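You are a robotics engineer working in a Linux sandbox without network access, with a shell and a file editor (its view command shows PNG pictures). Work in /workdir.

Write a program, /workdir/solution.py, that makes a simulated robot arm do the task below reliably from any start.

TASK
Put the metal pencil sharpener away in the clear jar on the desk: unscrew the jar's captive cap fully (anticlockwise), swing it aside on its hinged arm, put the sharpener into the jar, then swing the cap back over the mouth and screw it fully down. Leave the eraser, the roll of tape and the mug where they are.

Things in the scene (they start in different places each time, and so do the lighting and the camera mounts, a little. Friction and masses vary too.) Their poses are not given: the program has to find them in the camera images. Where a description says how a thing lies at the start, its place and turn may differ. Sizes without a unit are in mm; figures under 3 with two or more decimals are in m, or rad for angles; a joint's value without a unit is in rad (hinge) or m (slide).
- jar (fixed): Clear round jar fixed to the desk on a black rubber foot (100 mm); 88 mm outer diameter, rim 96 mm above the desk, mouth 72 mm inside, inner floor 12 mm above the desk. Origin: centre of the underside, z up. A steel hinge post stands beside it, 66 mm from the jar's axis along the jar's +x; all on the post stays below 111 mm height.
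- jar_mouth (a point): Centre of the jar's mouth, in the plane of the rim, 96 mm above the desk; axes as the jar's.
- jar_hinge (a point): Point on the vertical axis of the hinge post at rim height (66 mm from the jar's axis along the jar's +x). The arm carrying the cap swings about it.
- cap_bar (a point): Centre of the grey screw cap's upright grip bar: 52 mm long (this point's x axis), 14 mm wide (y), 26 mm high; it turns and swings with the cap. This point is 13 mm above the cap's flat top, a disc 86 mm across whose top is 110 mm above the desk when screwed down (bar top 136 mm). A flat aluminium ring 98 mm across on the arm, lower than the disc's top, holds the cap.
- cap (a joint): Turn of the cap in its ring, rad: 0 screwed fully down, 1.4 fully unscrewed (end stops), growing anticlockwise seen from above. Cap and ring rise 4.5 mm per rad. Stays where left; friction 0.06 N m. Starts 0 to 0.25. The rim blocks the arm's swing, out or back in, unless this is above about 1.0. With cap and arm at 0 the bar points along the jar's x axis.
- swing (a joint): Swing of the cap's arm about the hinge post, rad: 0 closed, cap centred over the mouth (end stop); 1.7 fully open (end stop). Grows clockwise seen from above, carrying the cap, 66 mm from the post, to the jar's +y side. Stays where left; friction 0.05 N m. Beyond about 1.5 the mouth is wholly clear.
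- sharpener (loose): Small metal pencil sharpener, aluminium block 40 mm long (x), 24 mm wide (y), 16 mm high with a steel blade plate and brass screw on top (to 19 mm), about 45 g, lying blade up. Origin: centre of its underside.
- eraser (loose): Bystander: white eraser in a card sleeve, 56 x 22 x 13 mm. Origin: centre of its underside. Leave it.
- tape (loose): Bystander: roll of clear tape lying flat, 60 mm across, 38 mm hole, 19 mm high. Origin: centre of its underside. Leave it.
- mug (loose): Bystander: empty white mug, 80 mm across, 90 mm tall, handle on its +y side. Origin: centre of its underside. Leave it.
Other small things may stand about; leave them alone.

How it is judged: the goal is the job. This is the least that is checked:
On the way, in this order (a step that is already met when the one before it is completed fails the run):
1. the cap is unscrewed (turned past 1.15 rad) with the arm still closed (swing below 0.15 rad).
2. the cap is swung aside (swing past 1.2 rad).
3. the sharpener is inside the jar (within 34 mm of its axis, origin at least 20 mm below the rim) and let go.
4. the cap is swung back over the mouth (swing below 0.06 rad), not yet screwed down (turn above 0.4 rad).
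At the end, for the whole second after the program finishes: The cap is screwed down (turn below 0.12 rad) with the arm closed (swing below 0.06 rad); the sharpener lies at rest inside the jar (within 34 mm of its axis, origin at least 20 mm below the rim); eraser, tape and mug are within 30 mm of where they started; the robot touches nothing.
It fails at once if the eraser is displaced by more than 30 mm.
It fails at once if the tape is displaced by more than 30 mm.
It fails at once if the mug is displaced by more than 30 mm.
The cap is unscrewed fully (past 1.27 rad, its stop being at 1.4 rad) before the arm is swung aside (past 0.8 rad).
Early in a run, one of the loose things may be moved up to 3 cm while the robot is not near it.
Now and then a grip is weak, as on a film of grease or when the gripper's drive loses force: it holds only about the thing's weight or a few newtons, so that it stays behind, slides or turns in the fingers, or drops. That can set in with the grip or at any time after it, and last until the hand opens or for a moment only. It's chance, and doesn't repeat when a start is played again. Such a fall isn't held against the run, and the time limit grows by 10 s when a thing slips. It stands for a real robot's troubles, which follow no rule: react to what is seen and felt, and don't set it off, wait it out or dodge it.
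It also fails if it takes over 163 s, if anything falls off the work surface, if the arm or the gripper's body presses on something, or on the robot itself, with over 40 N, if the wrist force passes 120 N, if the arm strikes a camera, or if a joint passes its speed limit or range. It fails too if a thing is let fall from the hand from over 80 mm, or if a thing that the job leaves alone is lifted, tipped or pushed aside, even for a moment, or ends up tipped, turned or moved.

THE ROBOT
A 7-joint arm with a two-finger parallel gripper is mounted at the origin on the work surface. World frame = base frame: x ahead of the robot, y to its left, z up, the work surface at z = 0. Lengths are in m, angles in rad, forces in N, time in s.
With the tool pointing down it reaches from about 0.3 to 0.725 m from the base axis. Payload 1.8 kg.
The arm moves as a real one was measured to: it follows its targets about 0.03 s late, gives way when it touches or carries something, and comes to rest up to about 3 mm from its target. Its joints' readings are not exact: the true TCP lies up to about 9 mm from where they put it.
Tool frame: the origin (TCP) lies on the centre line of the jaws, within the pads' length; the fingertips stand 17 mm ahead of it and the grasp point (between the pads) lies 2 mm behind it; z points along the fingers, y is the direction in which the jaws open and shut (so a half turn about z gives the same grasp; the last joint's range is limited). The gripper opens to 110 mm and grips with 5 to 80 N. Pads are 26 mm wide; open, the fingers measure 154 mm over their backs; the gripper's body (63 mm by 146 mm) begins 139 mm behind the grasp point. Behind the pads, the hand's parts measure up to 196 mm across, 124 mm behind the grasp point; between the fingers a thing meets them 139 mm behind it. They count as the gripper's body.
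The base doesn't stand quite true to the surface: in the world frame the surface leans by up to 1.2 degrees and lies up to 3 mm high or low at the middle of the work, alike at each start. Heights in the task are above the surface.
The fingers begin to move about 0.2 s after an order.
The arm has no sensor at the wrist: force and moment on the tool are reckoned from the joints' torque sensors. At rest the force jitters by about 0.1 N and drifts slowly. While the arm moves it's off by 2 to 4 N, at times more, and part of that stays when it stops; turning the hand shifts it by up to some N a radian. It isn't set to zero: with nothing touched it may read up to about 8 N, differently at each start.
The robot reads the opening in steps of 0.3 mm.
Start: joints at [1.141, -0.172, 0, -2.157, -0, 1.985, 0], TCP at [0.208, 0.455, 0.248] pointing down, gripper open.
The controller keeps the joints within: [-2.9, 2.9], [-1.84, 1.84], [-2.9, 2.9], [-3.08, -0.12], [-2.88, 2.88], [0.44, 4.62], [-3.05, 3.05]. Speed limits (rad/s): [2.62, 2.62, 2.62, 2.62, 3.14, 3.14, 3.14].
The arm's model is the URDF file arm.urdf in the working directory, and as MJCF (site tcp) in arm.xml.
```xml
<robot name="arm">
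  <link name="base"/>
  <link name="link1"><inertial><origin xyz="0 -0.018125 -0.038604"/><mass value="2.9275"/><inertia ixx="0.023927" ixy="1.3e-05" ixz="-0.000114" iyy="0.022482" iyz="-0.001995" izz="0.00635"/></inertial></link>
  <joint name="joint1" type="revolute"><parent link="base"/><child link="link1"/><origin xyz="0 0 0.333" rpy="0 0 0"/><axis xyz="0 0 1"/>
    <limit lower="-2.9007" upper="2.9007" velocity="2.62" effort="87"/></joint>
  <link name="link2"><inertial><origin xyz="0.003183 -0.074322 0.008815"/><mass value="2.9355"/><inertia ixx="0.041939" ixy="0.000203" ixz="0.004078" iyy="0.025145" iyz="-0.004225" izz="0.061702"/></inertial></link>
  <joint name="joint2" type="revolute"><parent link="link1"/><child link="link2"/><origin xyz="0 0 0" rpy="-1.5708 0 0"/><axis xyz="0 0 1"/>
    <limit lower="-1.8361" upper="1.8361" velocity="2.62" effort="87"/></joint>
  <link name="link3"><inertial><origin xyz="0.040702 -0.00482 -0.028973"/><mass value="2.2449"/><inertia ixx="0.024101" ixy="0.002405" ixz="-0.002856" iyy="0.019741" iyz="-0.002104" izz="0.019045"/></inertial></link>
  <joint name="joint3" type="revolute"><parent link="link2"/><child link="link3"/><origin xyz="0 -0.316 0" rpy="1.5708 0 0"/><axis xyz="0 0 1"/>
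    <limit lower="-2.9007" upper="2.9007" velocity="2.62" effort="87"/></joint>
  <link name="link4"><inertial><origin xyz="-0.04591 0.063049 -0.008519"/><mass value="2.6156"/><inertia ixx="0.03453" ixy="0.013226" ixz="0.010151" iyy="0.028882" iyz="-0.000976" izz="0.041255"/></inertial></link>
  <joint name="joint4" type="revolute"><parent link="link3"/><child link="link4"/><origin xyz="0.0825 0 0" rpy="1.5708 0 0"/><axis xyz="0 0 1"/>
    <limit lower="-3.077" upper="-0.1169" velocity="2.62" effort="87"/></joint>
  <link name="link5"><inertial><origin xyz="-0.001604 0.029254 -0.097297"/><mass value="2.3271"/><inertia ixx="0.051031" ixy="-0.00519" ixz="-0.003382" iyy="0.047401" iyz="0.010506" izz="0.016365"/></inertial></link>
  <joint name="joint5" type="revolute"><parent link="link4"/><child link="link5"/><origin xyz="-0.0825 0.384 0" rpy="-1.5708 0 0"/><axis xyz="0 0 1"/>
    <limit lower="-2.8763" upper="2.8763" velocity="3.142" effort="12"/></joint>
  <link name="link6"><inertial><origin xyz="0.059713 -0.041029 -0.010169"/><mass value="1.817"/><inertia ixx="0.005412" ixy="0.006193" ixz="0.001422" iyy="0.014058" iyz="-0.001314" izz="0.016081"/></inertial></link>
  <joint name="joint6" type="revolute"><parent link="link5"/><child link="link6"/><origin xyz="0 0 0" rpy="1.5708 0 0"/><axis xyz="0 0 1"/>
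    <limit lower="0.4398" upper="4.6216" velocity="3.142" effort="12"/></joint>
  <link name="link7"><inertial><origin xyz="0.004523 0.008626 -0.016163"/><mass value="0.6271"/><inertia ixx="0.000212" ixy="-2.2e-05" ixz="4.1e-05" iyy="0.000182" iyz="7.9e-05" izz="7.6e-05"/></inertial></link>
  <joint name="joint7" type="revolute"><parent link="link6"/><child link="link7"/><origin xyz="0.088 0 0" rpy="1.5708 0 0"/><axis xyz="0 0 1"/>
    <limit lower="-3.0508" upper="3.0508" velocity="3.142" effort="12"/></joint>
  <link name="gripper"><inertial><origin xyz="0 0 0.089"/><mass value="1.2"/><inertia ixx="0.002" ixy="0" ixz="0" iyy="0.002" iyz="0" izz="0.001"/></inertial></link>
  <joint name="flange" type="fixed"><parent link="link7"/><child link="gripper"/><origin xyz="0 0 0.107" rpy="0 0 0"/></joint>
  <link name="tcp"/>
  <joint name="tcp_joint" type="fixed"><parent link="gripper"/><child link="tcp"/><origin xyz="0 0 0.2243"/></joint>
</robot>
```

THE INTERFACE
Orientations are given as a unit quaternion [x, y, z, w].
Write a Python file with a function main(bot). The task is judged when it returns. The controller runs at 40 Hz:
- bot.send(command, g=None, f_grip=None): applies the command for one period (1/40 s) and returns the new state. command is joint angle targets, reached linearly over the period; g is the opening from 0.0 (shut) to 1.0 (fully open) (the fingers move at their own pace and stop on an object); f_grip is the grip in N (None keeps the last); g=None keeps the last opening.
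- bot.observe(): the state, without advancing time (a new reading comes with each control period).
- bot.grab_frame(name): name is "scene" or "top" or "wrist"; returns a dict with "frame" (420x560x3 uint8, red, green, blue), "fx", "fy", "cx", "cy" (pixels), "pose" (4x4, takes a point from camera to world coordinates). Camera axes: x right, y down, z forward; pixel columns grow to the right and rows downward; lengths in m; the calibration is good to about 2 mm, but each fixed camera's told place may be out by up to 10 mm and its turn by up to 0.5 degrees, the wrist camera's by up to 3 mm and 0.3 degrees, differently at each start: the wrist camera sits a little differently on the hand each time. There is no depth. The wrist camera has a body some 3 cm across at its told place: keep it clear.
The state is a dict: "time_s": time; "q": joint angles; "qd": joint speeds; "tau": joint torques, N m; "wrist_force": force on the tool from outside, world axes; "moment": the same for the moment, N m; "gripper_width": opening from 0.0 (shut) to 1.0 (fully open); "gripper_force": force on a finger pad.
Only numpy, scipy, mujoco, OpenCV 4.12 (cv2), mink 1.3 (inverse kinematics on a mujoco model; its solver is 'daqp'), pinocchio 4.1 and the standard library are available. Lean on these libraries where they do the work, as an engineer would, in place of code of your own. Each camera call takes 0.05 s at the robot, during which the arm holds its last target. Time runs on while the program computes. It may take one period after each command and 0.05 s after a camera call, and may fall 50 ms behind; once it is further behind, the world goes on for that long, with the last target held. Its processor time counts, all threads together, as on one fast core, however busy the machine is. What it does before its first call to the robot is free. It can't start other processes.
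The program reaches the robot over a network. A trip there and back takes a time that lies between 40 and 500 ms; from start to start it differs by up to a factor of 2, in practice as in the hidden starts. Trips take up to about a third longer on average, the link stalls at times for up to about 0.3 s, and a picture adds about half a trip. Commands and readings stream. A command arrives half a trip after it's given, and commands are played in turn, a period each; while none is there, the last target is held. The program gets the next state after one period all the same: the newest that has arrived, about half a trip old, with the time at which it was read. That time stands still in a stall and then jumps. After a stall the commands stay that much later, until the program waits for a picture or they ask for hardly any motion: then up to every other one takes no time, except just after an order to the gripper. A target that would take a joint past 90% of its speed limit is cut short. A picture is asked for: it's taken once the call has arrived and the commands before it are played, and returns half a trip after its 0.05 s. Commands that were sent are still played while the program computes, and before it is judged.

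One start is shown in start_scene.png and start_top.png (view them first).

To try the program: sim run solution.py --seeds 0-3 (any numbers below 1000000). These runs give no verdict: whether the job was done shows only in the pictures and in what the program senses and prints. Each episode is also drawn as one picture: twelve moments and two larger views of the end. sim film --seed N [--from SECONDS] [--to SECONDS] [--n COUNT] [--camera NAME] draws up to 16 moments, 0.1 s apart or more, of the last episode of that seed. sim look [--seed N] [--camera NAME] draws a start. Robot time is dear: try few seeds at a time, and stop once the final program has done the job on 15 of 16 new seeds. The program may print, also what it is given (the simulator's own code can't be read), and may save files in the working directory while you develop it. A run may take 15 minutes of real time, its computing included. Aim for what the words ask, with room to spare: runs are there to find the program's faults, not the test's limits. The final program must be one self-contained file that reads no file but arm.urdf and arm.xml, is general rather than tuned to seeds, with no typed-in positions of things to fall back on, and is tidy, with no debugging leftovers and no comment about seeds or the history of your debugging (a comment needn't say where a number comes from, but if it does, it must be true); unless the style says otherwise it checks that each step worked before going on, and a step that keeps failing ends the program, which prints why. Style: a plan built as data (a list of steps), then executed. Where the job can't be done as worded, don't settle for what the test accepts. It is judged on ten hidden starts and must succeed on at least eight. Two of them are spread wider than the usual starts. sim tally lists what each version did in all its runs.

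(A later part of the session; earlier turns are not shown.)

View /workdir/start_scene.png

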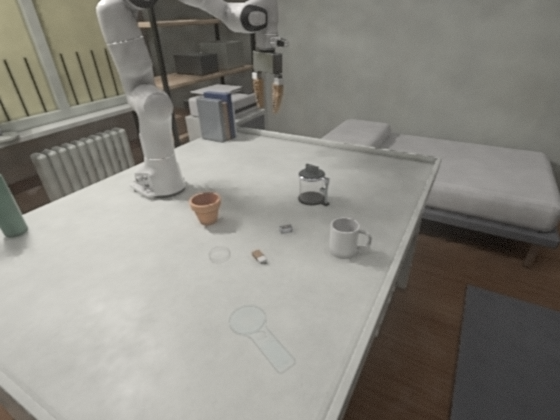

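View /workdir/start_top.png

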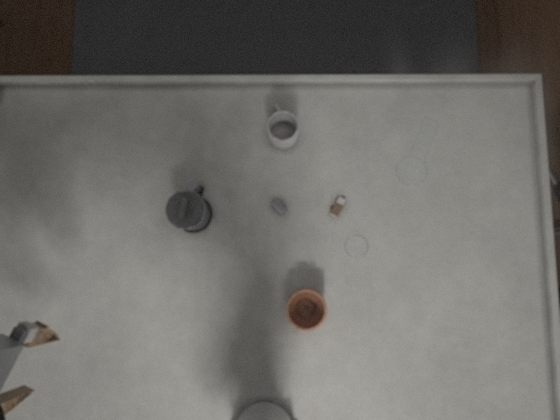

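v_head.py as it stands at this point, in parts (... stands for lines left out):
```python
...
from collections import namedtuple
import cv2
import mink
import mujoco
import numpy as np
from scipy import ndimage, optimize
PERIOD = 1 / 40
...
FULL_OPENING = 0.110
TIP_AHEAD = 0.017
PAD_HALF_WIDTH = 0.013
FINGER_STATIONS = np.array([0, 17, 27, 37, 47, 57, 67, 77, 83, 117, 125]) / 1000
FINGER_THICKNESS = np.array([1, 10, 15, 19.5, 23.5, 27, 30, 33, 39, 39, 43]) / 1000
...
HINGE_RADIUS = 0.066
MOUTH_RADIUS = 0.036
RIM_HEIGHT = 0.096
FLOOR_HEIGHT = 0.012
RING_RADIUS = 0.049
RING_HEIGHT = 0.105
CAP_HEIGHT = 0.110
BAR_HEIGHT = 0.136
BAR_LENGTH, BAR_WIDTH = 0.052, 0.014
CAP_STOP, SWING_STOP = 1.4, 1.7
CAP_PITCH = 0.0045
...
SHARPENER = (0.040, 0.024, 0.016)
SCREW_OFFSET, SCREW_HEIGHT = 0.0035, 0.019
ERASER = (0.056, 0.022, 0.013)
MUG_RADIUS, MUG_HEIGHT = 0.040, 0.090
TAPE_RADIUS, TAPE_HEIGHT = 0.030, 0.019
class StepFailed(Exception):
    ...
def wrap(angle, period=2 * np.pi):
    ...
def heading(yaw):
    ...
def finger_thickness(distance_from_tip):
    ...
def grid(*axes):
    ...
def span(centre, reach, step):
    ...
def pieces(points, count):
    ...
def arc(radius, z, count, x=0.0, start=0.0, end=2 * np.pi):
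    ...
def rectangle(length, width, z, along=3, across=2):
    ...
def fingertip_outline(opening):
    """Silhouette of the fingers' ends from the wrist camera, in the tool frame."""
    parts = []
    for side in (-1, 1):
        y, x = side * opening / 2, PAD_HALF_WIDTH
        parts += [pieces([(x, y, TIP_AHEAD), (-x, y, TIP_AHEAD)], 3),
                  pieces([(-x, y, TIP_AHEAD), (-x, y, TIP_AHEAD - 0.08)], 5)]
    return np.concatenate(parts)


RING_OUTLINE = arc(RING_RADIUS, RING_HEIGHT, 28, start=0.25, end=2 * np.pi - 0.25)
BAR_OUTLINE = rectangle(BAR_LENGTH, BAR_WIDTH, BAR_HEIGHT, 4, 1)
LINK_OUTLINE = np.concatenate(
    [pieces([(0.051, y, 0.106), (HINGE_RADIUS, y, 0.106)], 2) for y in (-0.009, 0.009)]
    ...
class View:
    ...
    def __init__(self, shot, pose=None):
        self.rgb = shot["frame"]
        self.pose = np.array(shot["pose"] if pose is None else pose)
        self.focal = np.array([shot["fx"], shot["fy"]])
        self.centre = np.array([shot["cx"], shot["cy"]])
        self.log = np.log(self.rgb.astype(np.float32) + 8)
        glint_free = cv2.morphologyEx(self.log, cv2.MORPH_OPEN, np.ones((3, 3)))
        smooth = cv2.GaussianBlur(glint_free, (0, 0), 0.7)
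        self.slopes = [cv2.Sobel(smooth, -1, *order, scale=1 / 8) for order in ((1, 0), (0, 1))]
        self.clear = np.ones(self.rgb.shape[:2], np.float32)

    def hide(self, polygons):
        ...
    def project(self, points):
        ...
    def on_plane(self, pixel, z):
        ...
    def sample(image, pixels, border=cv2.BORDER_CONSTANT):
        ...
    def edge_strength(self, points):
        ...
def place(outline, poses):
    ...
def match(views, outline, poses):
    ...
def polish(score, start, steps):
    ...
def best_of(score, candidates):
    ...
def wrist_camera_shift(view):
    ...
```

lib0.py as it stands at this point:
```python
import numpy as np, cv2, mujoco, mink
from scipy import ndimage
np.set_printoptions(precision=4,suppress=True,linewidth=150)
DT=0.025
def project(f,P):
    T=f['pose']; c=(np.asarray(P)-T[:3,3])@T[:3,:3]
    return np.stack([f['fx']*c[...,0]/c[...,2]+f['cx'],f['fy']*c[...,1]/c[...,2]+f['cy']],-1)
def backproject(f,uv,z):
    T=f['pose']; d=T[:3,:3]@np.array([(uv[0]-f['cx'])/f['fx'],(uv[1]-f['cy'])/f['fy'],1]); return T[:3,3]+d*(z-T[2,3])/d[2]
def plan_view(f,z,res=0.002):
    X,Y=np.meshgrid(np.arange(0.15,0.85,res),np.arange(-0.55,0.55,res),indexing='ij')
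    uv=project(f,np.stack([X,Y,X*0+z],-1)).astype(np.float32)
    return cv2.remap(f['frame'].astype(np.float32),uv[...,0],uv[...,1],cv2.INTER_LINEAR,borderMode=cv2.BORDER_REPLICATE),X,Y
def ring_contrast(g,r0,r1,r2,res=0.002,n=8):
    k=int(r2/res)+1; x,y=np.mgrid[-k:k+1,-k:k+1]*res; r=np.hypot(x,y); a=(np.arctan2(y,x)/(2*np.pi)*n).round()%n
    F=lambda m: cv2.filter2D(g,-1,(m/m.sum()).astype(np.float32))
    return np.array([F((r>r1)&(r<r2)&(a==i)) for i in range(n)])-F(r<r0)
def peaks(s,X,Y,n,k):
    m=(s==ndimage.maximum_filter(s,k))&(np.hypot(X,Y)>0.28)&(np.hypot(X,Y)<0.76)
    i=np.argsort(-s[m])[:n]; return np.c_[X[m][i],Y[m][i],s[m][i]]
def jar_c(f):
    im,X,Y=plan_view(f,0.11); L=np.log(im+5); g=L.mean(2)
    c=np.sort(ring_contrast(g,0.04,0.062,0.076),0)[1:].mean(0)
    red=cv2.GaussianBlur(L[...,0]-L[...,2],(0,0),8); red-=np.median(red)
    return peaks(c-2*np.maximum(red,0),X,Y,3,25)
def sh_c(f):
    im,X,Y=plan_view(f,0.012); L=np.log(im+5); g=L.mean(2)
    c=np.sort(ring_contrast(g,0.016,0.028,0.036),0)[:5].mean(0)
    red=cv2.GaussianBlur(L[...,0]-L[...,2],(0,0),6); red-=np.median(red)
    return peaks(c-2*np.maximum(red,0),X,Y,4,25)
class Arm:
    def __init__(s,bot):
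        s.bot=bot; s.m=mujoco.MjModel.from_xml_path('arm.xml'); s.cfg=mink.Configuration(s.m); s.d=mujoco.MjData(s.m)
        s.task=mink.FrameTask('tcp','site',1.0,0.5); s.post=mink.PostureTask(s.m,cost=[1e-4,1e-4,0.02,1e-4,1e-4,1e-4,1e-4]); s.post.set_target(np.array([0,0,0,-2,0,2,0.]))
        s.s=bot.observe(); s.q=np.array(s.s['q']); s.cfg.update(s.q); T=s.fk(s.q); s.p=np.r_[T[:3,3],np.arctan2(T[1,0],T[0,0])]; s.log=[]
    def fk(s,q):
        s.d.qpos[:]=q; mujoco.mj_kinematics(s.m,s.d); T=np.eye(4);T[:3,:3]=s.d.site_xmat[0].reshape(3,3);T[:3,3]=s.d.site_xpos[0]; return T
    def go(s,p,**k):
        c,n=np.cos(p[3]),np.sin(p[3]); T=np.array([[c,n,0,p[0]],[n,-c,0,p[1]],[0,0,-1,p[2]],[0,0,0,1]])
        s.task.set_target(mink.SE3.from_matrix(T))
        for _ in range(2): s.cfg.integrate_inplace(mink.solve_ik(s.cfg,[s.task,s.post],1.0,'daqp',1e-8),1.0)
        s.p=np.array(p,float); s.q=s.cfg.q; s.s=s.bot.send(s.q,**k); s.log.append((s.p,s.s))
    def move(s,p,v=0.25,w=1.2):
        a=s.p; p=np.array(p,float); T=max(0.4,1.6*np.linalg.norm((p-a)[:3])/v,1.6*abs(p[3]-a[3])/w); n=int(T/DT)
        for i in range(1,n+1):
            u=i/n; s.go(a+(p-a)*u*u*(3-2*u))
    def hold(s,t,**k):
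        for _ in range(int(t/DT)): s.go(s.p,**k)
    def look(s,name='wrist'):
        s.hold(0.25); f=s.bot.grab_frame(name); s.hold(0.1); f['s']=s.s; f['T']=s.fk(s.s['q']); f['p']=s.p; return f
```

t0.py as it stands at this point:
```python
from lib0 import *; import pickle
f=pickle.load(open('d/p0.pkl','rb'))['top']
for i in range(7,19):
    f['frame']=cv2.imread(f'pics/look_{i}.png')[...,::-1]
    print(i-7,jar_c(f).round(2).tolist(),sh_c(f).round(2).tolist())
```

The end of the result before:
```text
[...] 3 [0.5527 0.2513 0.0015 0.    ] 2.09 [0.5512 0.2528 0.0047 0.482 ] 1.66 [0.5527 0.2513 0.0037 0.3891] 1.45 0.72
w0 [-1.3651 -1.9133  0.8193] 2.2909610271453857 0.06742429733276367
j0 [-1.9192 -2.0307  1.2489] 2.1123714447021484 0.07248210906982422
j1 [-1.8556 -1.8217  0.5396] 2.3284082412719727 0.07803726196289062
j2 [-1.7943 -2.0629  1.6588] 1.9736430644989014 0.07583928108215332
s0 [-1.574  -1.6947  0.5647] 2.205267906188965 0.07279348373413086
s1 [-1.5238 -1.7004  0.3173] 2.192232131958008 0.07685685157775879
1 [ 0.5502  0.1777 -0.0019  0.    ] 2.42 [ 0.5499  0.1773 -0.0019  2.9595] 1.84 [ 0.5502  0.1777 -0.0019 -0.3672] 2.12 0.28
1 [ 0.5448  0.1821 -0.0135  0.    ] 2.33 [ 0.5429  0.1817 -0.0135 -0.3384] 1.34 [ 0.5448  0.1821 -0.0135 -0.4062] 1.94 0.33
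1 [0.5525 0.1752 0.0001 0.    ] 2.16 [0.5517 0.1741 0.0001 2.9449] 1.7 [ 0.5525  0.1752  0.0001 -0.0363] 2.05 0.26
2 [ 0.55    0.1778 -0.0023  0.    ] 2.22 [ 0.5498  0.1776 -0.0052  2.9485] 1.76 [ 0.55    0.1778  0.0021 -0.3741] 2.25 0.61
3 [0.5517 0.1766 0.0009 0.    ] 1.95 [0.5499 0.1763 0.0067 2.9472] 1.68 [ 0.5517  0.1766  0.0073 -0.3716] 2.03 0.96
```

```bash
cd /workdir; python - <<'E'
s=open('v_head.py').read()
s=s.replace("""        glint_free = cv2.morphologyEx(self.log, cv2.MORPH_OPEN, np.ones((3, 3)))
        smooth = cv2.GaussianBlur(glint_free, (0, 0), 0.7)
""","""        smooth = cv2.GaussianBlur(self.log, (0, 0), 0.7)
""")
s=s.replace("""        parts += [pieces([(x, y, TIP_AHEAD)""","""        back = [(x, y + side * t, TIP_AHEAD - d) for d, t in zip(FINGER_STATIONS[:5], FINGER_THICKNESS)]
        parts += [pieces([(x, y, TIP_AHEAD)""").replace("""TIP_AHEAD - 0.08)], 5)]""","""TIP_AHEAD - 0.045)], 3), pieces(back, 3)]""")
open('v_head.py','w').write(s)
E
(cat v_head.py; sed -n '/^DT=/,$p' lib0.py | sed 's/s.hold(0.25); f=/s.hold(0.6); f=/'; cat <<'E'
import pickle
np.set_printoptions(precision=4,suppress=True,linewidth=170)
def main(bot):
    a=Arm(bot); o={}
    o['top']=bot.grab_frame('top'); j=jar_c(o['top'])[0]
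    a.move([j[0]-0.11,j[1],0.2,0]); o['j0']=a.look()
    a.move([j[0],j[1],0.18,0]); o['j1']=a.look()
    a.move([j[0],j[1],0.18,2.8]); o['j2']=a.look()
    M=np.linalg.inv(o['j1']['T'])@o['j1']['pose']
    s=np.mean([wrist_camera_shift(View(o[k],M))[0] for k in ('j0','j1','j2')],0); M2=M.copy(); M2[:3,3]+=s; print(s)
    V=[View(o[k],o[k]['pose']@np.linalg.inv(M)@M2) for k in ('j0','j1','j2')]
    sc=lambda p: match(V,RING_OUTLINE,p)
    p=best_of(sc,grid(span(j[0],.024,.002),span(j[1],.024,.002),span(0,.008,.004),[0]))
    Y=grid(p[:1],p[1:2],p[2:3],span(0,np.pi,.02))
    b=wrap(best_of(lambda p:match(V,BAR_OUTLINE,p),Y)[3],np.pi); l=best_of(lambda p:match(V,LINK_OUTLINE,p),Y)[3]
    sc=lambda p: 2*match(V,RING_OUTLINE,p[:,:4])+match(V,LINK_OUTLINE,p[:,:4])+match(V,BAR_OUTLINE,p[:,[0,1,2,4]])
    p,q=polish(sc,np.r_[p[:3],l,b],[.001,.001,.002,.02,.02]); print(p,q)
    x,y,z,l,b=p; z0=z
    def rep(n):
        f=a.look(); o[n]=f; T=f['T']; s=f['s']; d=T[:3,3]-a.p[:3]
        print(n,round(s['time_s'],1),'dev',d*1000,'yaw-l',round(a.p[3]-l,3),'dyaw',round(wrap(np.arctan2(T[1,0],T[0,0])-a.p[3]),4),'F',s['wrist_force'].round(1),'M',s['moment'].round(2),'w',round(s['gripper_width']*110,1),round(s['gripper_force'],1))
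    a.hold(0.05,g=0.4); a.move([x,y,0.18,b]); a.move([x,y,z+0.137,b],v=0.1); rep('down')
    for dz in (0.130,0.127,0.124,0.137):
        a.move([x,y,z+dz,b],v=0.02); rep('z%g'%dz)
    a.hold(0.6,g=0,f_grip=30); rep('grip')
    n=np.array([-np.sin(b),np.cos(b),0,0]); p0=a.p.copy()
    a.move(p0+0.003*n); rep('+y'); a.move(p0); rep('0')
    z=z+0.137-0.0045*(b-l)
    for t in (0.7,1.3,1.4,1.46):
        a.move([x,y,z+0.0045*min(t,1.4),l+t],w=0.8); rep('turn%g'%t)
    h=np.array([x,y])+0.066*heading(l)
    def swing(s0,s1):
        n=int(max(0.5,abs(s1-s0)/0.6)/DT)
        for i in range(1,n+1):
            u=i/n; s=s0+(s1-s0)*u*u*(3-2*u); a.go(np.r_[h-0.066*heading(l-s),z+0.0063,l+1.4-s])
    swing(0,0.8); rep('sw.8'); swing(0.8,1.62); rep('sw1.62')
    pz=a.p.copy(); a.hold(0.7,g=0.4); a.move(pz+[0,0,0.045,0]); a.hold(0.5,g=1); rep('open')
    a.move([x-0.06,y,0.19,0]); rep('mouth')
    a.hold(0.5,g=0.4); a.move(pz+[0,0,0.045,0]); a.move(pz,v=0.1); a.hold(0.6,g=0); rep('grip2')
    swing(1.62,0); rep('sw0'); swing(0,-0.04); rep('sw-.04'); swing(-0.04,0)
    for t in (0.7,0.0,-0.06):
        a.move([x,y,z+0.0045*max(t,0),l+t],w=0.8); rep('turn%g'%t)
    a.hold(0.7,g=0.4); a.move(a.p+[0,0,0.045,0]); a.hold(0.5,g=1); rep('end')
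    o['log']=a.log; o['fit']=p
    pickle.dump(o,open('d/b_%d_%d.pkl'%(j[0]*1000,j[1]*1000),'wb'))
E
) > p2.py; sim run p2.py --seeds 3
```

```text
seed 3: ran (78.86 s, 0.23 s of it while the program computed)
  peaks (forces smoothed over 0.04 s; joint_speed as a share of its limit): {'wrist_N': 14.48, 'joint_speed': 0.4}
  printed:
    [-0.0016 -0.0012  0.0039]
    [0.5563 0.1381 0.0013 0.0752 0.0917] 7.059432506561279
    down 18.5 dev [-0.5295 -0.6649 -0.8838] yaw-l 0.017 dyaw 0.0021 F [1.5 0.1 1.2] M [ 0.02 -0.19  0.01] w 44.1 0.0
    z0.13 20.5 dev [-0.9352 -0.7594  2.354 ] yaw-l 0.017 dyaw 0.0021 F [ 0.4 -0.6  5.9] M [-0.12  0.21 -0.02] w 44.1 2.3
    z0.127 22.6 dev [-0.9659 -0.7654  4.9373] yaw-l 0.017 dyaw 0.0021 F [-0.2 -1.  10.8] M [-0.22  0.54  0.  ] w 44.1 4.6
    z0.124 24.6 dev [-0.9847 -0.7745  7.5732] yaw-l 0.017 dyaw 0.0021 F [-1.2 -1.2 15.5] M [-0.3   0.9  -0.01] w 44.1 7.1
    z0.137 27.3 dev [ 0.1127 -0.4963 -0.9892] yaw-l 0.017 dyaw 0.0021 F [ 1.8 -0.1 -0.7] M [ 0.01 -0.13  0.01] w 44.1 0.0
    grip 29.6 dev [-0.0385  0.1735 -0.9763] yaw-l 0.017 dyaw 0.0025 F [ 3.1 -0.5 -1.2] M [-0.03 -0.4   0.02] w 11.9 30.0
    +y 31.6 dev [ 0.0601 -1.6108 -0.869 ] yaw-l 0.017 dyaw 0.0013 F [ 3.9 -2.2 -2.4] M [-0.52 -0.78 -0.07] w 11.9 30.0
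    0 33.4 dev [-0.1341  1.0691 -0.8664] yaw-l 0.017 dyaw 0.0008 F [ 3.  -0.1 -2. ] M [ 0.28 -0.48  0.02] w 11.9 30.0
    turn0.7 36.4 dev [-0.2072  0.2556 -1.049 ] yaw-l 0.7 dyaw -0.0011 F [0.4 0.4 0.4] M [ 0.09  0.05 -0.11] w 11.9 30.0
    turn1.3 39.2 dev [-0.6186  0.4171 -0.8397] yaw-l 1.3 dyaw -0.001 F [-1.  -0.   0.6] M [ 0.08  0.25 -0.12] w 12.1 30.0
    turn1.4 41.3 dev [-0.7036  0.421  -0.8024] yaw-l 1.4 dyaw -0.0009 F [-1.3  0.3  0.1] M [ 0.1   0.3  -0.12] w 12.1 30.0
    turn1.46 43.2 dev [-0.7196 -0.0151 -0.7711] yaw-l 1.46 dyaw -0.0054 F [-0.9 -1.3 -0. ] M [-0.46  0.24 -0.46] w 12.4 30.2
    sw.8 46.1 dev [-1.9517 -1.0713 -0.5297] yaw-l 0.6 dyaw 0.0012 F [-2.2 -2.1  0.3] M [-0.42  0.56 -0.1 ] w 12.1 30.0
    sw1.62 49.1 dev [-1.8398  0.4138  0.1912] yaw-l -0.22 dyaw 0.0014 F [-1.5 -0.8  1.9] M [-0.03  0.54 -0.09] w 11.9 30.0
    open 52.2 dev [-0.0811  0.794  -0.4208] yaw-l -0.22 dyaw 0.0012 F [ 1.1 -0.3 -0.4] M [ 0.01 -0.1   0.  ] w 110.1 0.0
    mouth 54.7 dev [-1.145   0.0123 -0.6202] yaw-l -0.075 dyaw -0.001 F [ 0.6 -1.4  0.1] M [-0.07 -0.09 -0.04] w 110.1 0.0
    grip2 59.0 dev [-0.3853  0.0508 -0.7597] yaw-l -0.22 dyaw 0.0022 F [ 1.7 -0.7  0.8] M [ 0.05 -0.11 -0.02] w 11.9 30.0
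    sw0 63.2 dev [-0.3888  1.7705 -1.625 ] yaw-l 1.4 dyaw -0.0003 F [ 1.   4.1 -1.9] M [ 0.81 -0.21 -0.11] w 12.1 30.0
    sw-.04 65.3 dev [-0.6182  3.3951 -1.5596] yaw-l 1.44 dyaw -0.0022 F [ 0.7  5.6 -1.9] M [ 1.38 -0.13 -0.28] w 12.1 30.0
    turn0.7 68.9 dev [ 0.887   1.5819 -1.6572] yaw-l 0.7 dyaw 0.0031 F [ 3.3  2.  -3.9] M [ 0.47 -1.11  0.06] w 12.1 30.0
    turn0 71.8 dev [ 1.5247  0.6617 -1.6966] yaw-l -0.0 dyaw 0.0028 F [ 4.5  0.6 -3.5] M [ 0.25 -1.36  0.08] w 11.9 30.0
    turn-0.06 73.8 dev [ 1.4233  2.1506 -1.7553] yaw-l -0.06 dyaw 0.0052 F [ 3.4  2.6 -3.5] M [ 1.09 -1.22  0.21] w 12.1 30.1
    end 77.0 dev [ 0.0551  0.4644 -0.4518] yaw-l -0.06 dyaw 0.0011 F [ 0.1 -1.5  0.3] M [-0.08 -0.07 -0.06] w 110.1 0.0
seed 3 drawn, picture: /workdir/pics/film_5_3.png
1 run
```

View /workdir/pics/film_5_3.png

```bash
cd /workdir; python -c "
import cv2,numpy as np,pickle,glob
o=pickle.load(open(glob.glob('d/b_*')[0],'rb'))
K=['j0','j1','j2','down','turn1.46','sw1.62','open','mouth','end']
I=[o[k]['frame'][...,::-1] for k in K]
cv2.imwrite('m.png',np.vstack([np.hstack(I[i:i+3]) for i in (0,3,6)]))"
```

View /workdir/m.png

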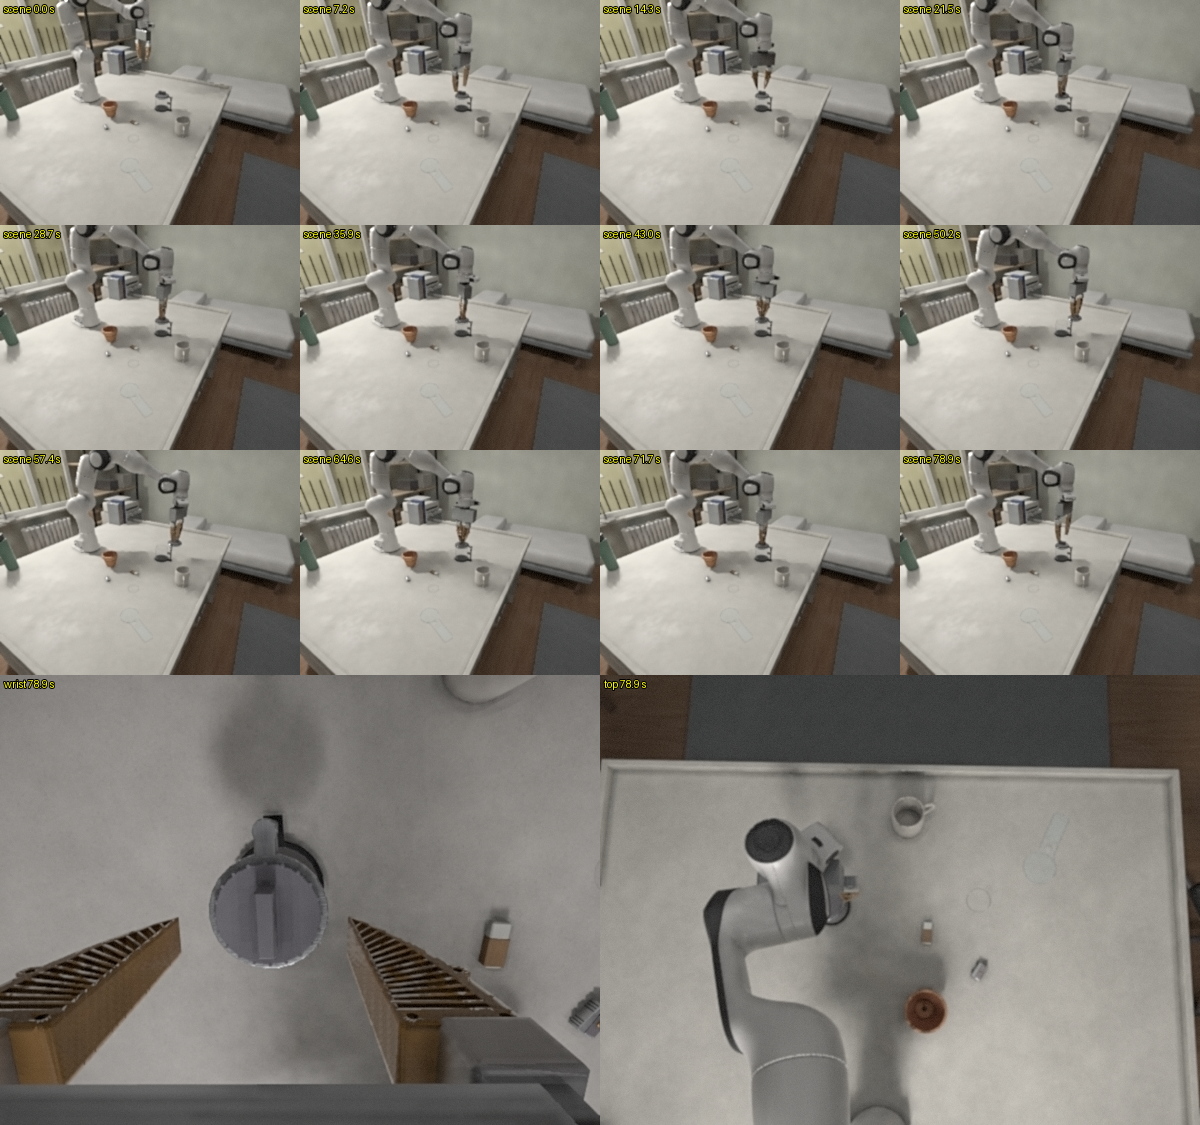

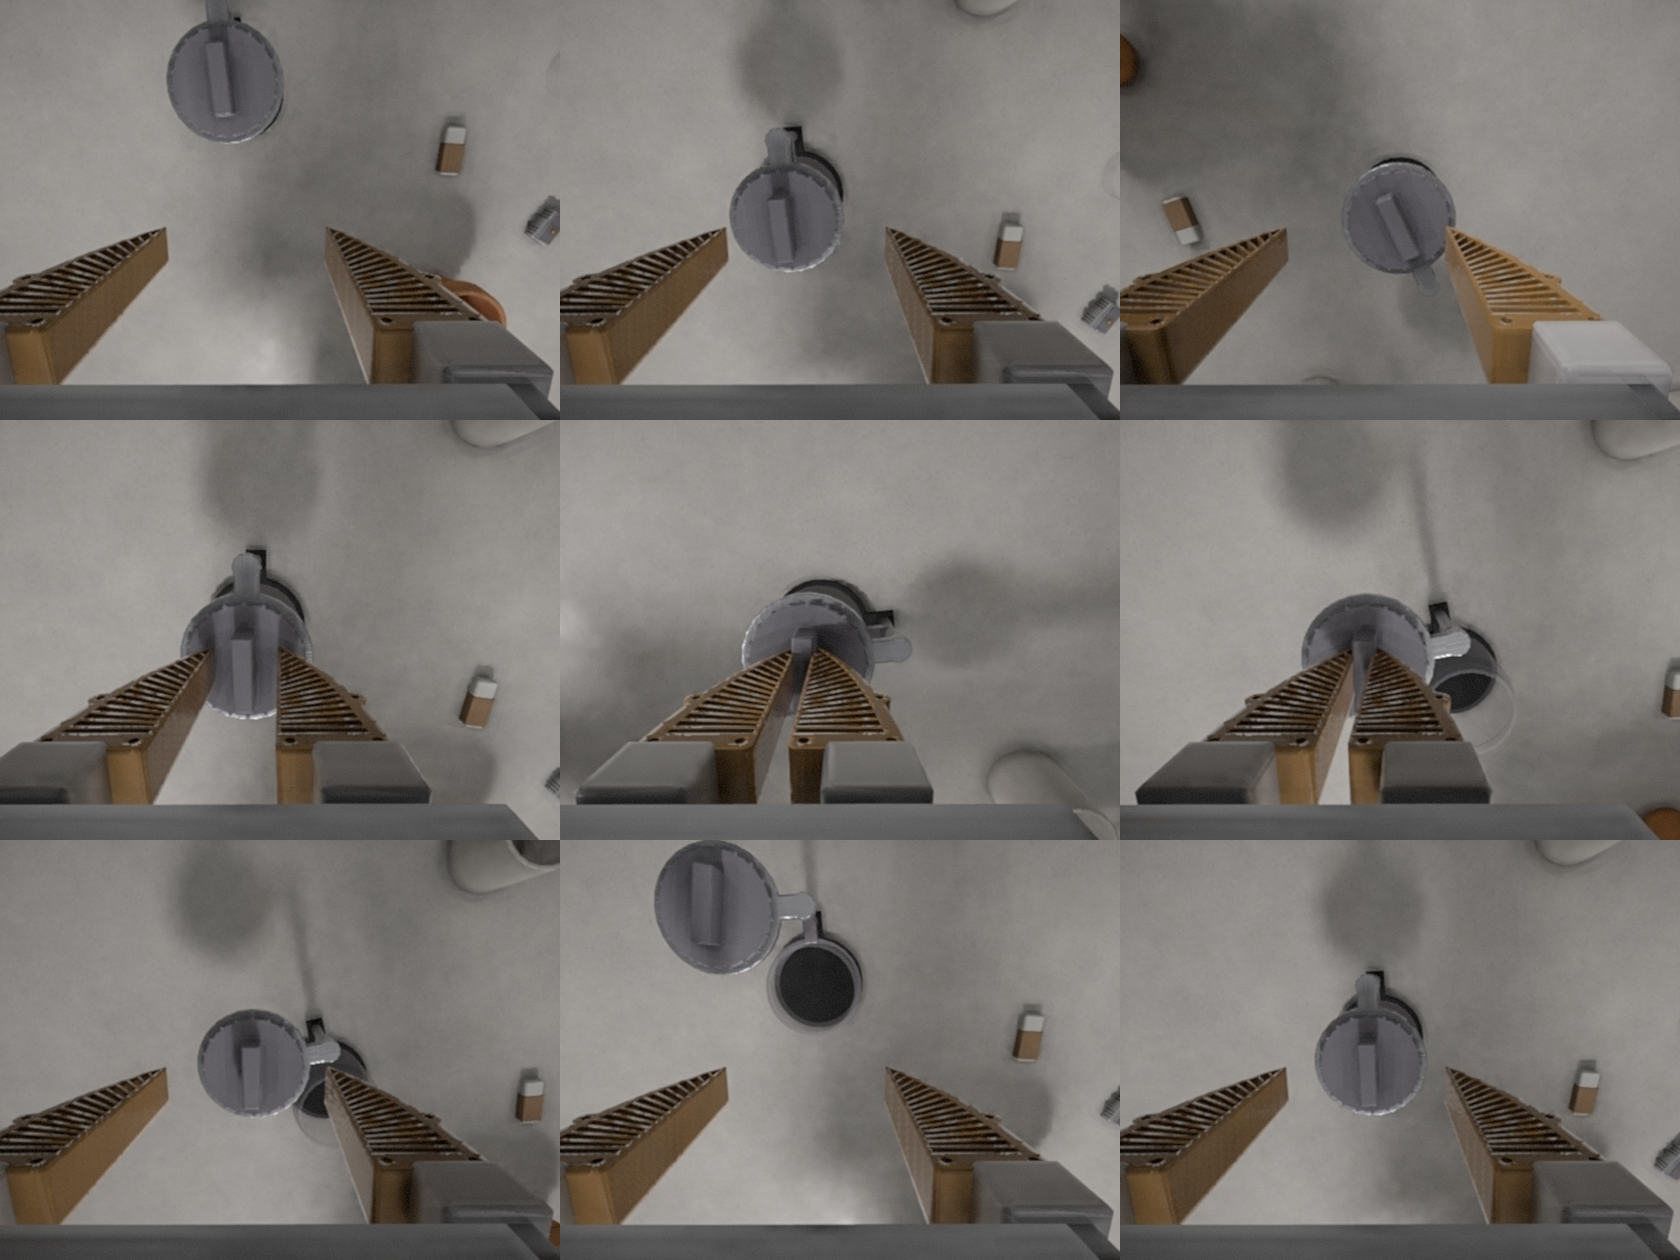

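```bash
cd /workdir; for s in $(seq 12 47); do sim look --seed $s --camera top >/dev/null; done; ls pics | grep look | wc -l
cat > v_find.py <<'E'


# ---------------------------------------------------------------- searching

class Patch:
    """A square grid of places on the desk, on which pictures are resampled as plan views."""

    def __init__(self, centre, reach, step):
        self.step = step
        self.xy = np.stack(np.meshgrid(span(centre[0], reach, step), span(centre[1], reach, step),
                                       indexing="ij"), -1).astype(np.float32)

    def distance(self, point):
        return np.linalg.norm(self.xy - point[:2], axis=-1)

    def resample(self, view, image, z):
        """The image as it falls on the plane at height z, and where that plane is seen."""
        pixels = view.project(np.dstack([self.xy, np.full(self.xy.shape[:2], z)]))
        return view.sample(image, pixels, cv2.BORDER_REPLICATE), view.sample(view.clear, pixels) > 0.99

    def polar(self, reach):
        a = span(0, reach, self.step)
        return np.hypot(a[:, None], a), np.arctan2(a, a[:, None])

    def spot_contrast(self, plan, spot, inner, outer, skip=0):
        """How far a round spot exceeds the sectors of a ring about it, bar the `skip` highest."""
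        r, angle = self.polar(outer)
        sector = np.round(angle * 4 / np.pi) % 8
        mean = lambda mask: cv2.filter2D(plan, -1, (mask / mask.sum()).astype(np.float32))
        ring = np.sort([mean((r > inner) & (r < outer) & (sector == i)) for i in range(8)], axis=0)
        return mean(r < spot) - ring[-1 - skip]

    def circle_score(self, views, radius, z):
        """For each centre, how much of a circle shows as an edge in the views (0 to 1)."""
        r, angle = self.polar(radius + 3 * self.step)
        ring = np.exp(-0.5 * ((r - radius) / self.step) ** 2)
        ring /= ring.sum()
        around = lambda plan, weight: cv2.filter2D(plan.astype(np.float32), -1, (ring * weight).astype(np.float32),
                                                   borderType=cv2.BORDER_CONSTANT)
        total = seen_share = 0
        for view in views:
            plan, seen = self.resample(view, view.log.mean(-1), z)
            dx, dy = np.gradient(cv2.GaussianBlur(plan, (0, 0), 0.8))
            weight = seen / (dx * dx + dy * dy + 0.012 ** 2)
            total += around((dx * dx - dy * dy) * weight, np.cos(2 * angle))
            total += around(2 * dx * dy * weight, np.sin(2 * angle))
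            seen_share += around(seen, 1)
        return total / np.maximum(seen_share, 0.6 * len(views))

    def peaks(self, score, least, count, apart):
        """The best local maxima above `least`, as (place, score), best first."""
        top = (score == ndimage.maximum_filter(score, 2 * round(apart / self.step) + 1)) & (score > least)
        order = np.argsort(-score[top])[:count]
        return list(zip(self.xy[top][order].astype(float), score[top][order]))


def warmth(view):
    """Red against blue, relative to the desk: high for brass, card and clay."""
    ratio = view.log[..., 0] - view.log[..., 2]
    return ratio - np.median(ratio[view.clear > 0])


def guesses_from_top(top):
    """Likely places of the jar and of the sharpener in the top picture, best first."""
    patch = Patch((0.3, 0), 0.6, 0.0025)
    in_reach = np.abs(patch.distance(np.zeros(2)) - (REACH[0] + REACH[1]) / 2) < (REACH[1] - REACH[0]) / 2 + 0.04
    dark, warm = -top.log.mean(-1), np.maximum(cv2.GaussianBlur(warmth(top), (0, 0), 4), 0)

    plan, seen = patch.resample(top, dark, RING_HEIGHT)
    score = (patch.spot_contrast(plan, 0.04, 0.062, 0.076, skip=2) + patch.circle_score([top], RING_RADIUS, RING_HEIGHT)
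             - 2 * patch.resample(top, warm, RING_HEIGHT)[0])
    jars = patch.peaks(score * (seen & in_reach), 0.3, 3, 0.05)

    plan, seen = patch.resample(top, dark, SHARPENER[2])
    detail = cv2.GaussianBlur(np.abs(cv2.GaussianBlur(plan, (0, 0), 1) - cv2.GaussianBlur(plan, (0, 0), 3)), (0, 0), 1)
    score = (patch.spot_contrast(plan, 0.016, 0.028, 0.036, skip=2) + 3 * patch.spot_contrast(detail, 0.02, 0.034, 0.044, skip=2)
             - 3 * patch.resample(top, warm, SHARPENER[2])[0])
    return jars, patch.peaks(score * (seen & in_reach), 0.05, 8, 0.03)
E
sed -i 's/^PERIOD = .*/PERIOD = 1 \/ 40\nREACH = (0.30, 0.725)/' v_head.py
cat > t4.py <<'E'
exec(open('v_head.py').read()+open('v_find.py').read()); import pickle,time
f=pickle.load(open('d/p0.pkl','rb'))['top']
I=[]
for n,i in enumerate(list(range(7,19))+list(range(20,56))):
    im=cv2.imread(f'pics/look_{i}.png'); f['frame']=np.ascontiguousarray(im[...,::-1]); v=View(f); v.clear[290:,:110]=0
    t=time.time(); J,S=guesses_from_top(v)
    S=[s for s in S if np.linalg.norm(s[0]-J[0][0])>0.085]
    print(n,[round(float(s),2) for p,s in J],[round(float(s),2) for p,s in S[:4]],J[0][0].round(2),S[0][0].round(2),round(time.time()-t,2))
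    im=np.clip(im*1.3,0,255).astype(np.uint8)
    cv2.circle(im,tuple(v.project(np.r_[J[0][0],.105]).astype(int).tolist()),25,(0,0,255),1)
    for s,c in zip(S,[(0,255,0),(255,0,0)]): cv2.circle(im,tuple(v.project(np.r_[s[0],.016]).astype(int).tolist()),14,c,1)
    im=im[95:335,150:400].copy(); cv2.putText(im,str(n),(3,15),0,.5,(0,255,255)); I.append(im)
cv2.imwrite('m.png',np.vstack([np.hstack(I[i:i+8]) for i in range(0,48,8)]))
E
python t4.py
```

View /workdir/m.png

```text
55
0 [1.07, 1.0, 0.63] [0.36, 0.3] [0.57 0.13] [ 0.43 -0.26] 1.42
1 [1.21, 0.82, 0.75] [0.41, 0.16, 0.06, 0.05] [0.54 0.22] [ 0.47 -0.16] 1.32
2 [1.14, 0.87, 0.76] [0.34, 0.09, 0.06] [0.56 0.17] [ 0.57 -0.14] 1.3
3 [0.96, 0.74, 0.71] [0.55, 0.09] [0.58 0.1 ] [ 0.41 -0.25] 1.26
4 [1.12, 0.82, 0.76] [0.28, 0.27, 0.09, 0.06] [0.48 0.1 ] [ 0.5 -0.3] 1.18
5 [1.3, 1.0, 0.67] [0.4, 0.38, 0.12, 0.07] [0.59 0.04] [ 0.57 -0.17] 1.23
6 [1.1, 0.92, 0.84] [0.41, 0.27, 0.2, 0.08] [0.5  0.19] [ 0.47 -0.06] 1.16
7 [1.06, 0.96, 0.77] [0.45, 0.44, 0.34] [0.54 0.14] [ 0.75 -0.15] 1.26
8 [0.98, 0.98, 0.88] [0.45, 0.41, 0.13, 0.05] [0.55 0.12] [ 0.75 -0.14] 1.26
9 [1.18, 0.83, 0.75] [0.53, 0.46, 0.13, 0.11] [0.44 0.05] [ 0.55 -0.09] 1.21
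10 [0.93, 0.73, 0.72] [0.49, 0.16, 0.12] [ 0.61 -0.  ] [ 0.44 -0.22] 1.14
11 [1.32, 0.87, 0.71] [0.26, 0.24, 0.17, 0.09] [0.49 0.04] [ 0.64 -0.14] 1.18
12 [1.11, 0.87, 0.77] [0.27, 0.16, 0.14, 0.06] [0.57 0.2 ] [ 0.44 -0.09] 1.16
13 [1.26, 0.77, 0.48] [0.33, 0.25, 0.11, 0.1] [0.48 0.16] [0.53 0.  ] 1.23
14 [1.09, 0.73, 0.58] [0.35, 0.14, 0.06] [0.63 0.2 ] [ 0.56 -0.35] 1.12
15 [1.25, 0.8, 0.55] [0.24, 0.17, 0.17, 0.14] [0.49 0.17] [ 0.49 -0.18] 1.24
16 [1.18, 0.77, 0.7] [0.28, 0.25, 0.14] [0.41 0.13] [ 0.74 -0.16] 1.19
17 [1.15, 1.0, 0.87] [0.56, 0.17, 0.05] [0.63 0.01] [ 0.46 -0.2 ] 1.22
18 [1.14, 0.82, 0.76] [0.46, 0.32, 0.08, 0.07] [0.56 0.09] [ 0.55 -0.22] 1.2
19 [1.07, 0.62, 0.4] [0.45, 0.32, 0.13, 0.07] [0.58 0.18] [ 0.74 -0.09] 1.23
20 [1.27, 0.63, 0.54] [0.36, 0.27, 0.24, 0.23] [0.58 0.04] [ 0.72 -0.11] 1.23
21 [0.97, 0.68, 0.43] [0.45, 0.33, 0.21, 0.18] [0.59 0.07] [ 0.46 -0.26] 1.15
22 [1.29, 1.01, 0.9] [0.4, 0.36, 0.35] [0.53 0.08] [ 0.59 -0.09] 1.27
23 [0.81, 0.8, 0.66] [0.41, 0.2, 0.08, 0.06] [0.66 0.16] [ 0.5  -0.22] 1.28
24 [1.08, 0.83, 0.66] [0.31, 0.24, 0.17, 0.09] [0.5  0.17] [ 0.49 -0.37] 1.2
25 [1.14, 0.9, 0.68] [0.35, 0.18] [0.45 0.08] [ 0.49 -0.25] 1.17
26 [1.26, 0.77, 0.67] [0.28, 0.07, 0.06] [0.56 0.1 ] [ 0.47 -0.13] 1.2
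27 [1.01, 0.99, 0.79] [0.47, 0.46, 0.25, 0.06] [0.54 0.03] [ 0.59 -0.18] 1.25
28 [1.02, 0.84, 0.68] [0.42, 0.41, 0.34, 0.34] [ 0.39 -0.09] [ 0.73 -0.15] 1.17
29 [0.96, 0.87, 0.78] [0.43, 0.33, 0.27, 0.2] [0.46 0.1 ] [ 0.5 -0.2] 1.3
30 [1.34, 0.96, 0.8] [0.27, 0.1, 0.07, 0.06] [0.45 0.02] [ 0.57 -0.02] 1.17
31 [1.15, 0.66, 0.63] [0.49, 0.35, 0.09, 0.06] [0.58 0.14] [ 0.45 -0.34] 1.25
32 [0.94, 0.78, 0.52] [0.32, 0.18, 0.11, 0.09] [0.54 0.01] [ 0.51 -0.25] 1.25
33 [0.9, 0.84] [0.47, 0.41, 0.36, 0.24] [0.62 0.19] [ 0.75 -0.12] 1.26
34 [1.07, 1.04, 0.79] [0.27, 0.24, 0.16, 0.07] [0.54 0.13] [ 0.68 -0.16] 1.23
35 [1.19, 0.89, 0.83] [0.25, 0.18, 0.1, 0.08] [0.47 0.  ] [ 0.64 -0.28] 1.28
36 [1.2, 0.81, 0.75] [0.23, 0.07, 0.07, 0.06] [0.46 0.14] [ 0.53 -0.2 ] 1.13
37 [1.14, 0.94, 0.88] [0.6, 0.45, 0.25] [0.54 0.17] [ 0.44 -0.03] 1.2
38 [1.36, 0.82, 0.61] [0.29, 0.27, 0.07, 0.06] [0.61 0.  ] [ 0.52 -0.34] 1.16
39 [1.29, 0.36] [0.36, 0.18] [0.55 0.09] [ 0.45 -0.35] 1.2
40 [1.06, 1.01, 0.82] [0.45, 0.41, 0.25, 0.07] [0.51 0.12] [ 0.52 -0.2 ] 1.14
41 [0.79, 0.53, 0.42] [0.36, 0.24, 0.14, 0.05] [0.65 0.06] [ 0.74 -0.07] 1.24
42 [1.21, 0.76, 0.72] [0.43, 0.28, 0.26, 0.12] [0.55 0.04] [ 0.62 -0.13] 1.27
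43 [1.1, 0.75, 0.55] [0.5, 0.12, 0.1, 0.08] [0.43 0.04] [ 0.41 -0.33] 1.15
44 [1.13, 0.61, 0.55] [0.41, 0.26, 0.1] [0.56 0.02] [ 0.6  -0.32] 1.14
45 [1.11, 1.03, 0.84] [0.51, 0.34, 0.06] [0.6  0.03] [ 0.38 -0.35] 1.23
46 [1.16, 0.87, 0.75] [0.5, 0.13, 0.09, 0.06] [0.61 0.14] [ 0.67 -0.3 ] 1.19
47 [1.11, 0.87, 0.84] [0.44, 0.4, 0.36, 0.35] [ 0.4  -0.09] [ 0.64 -0.14] 1.28
```

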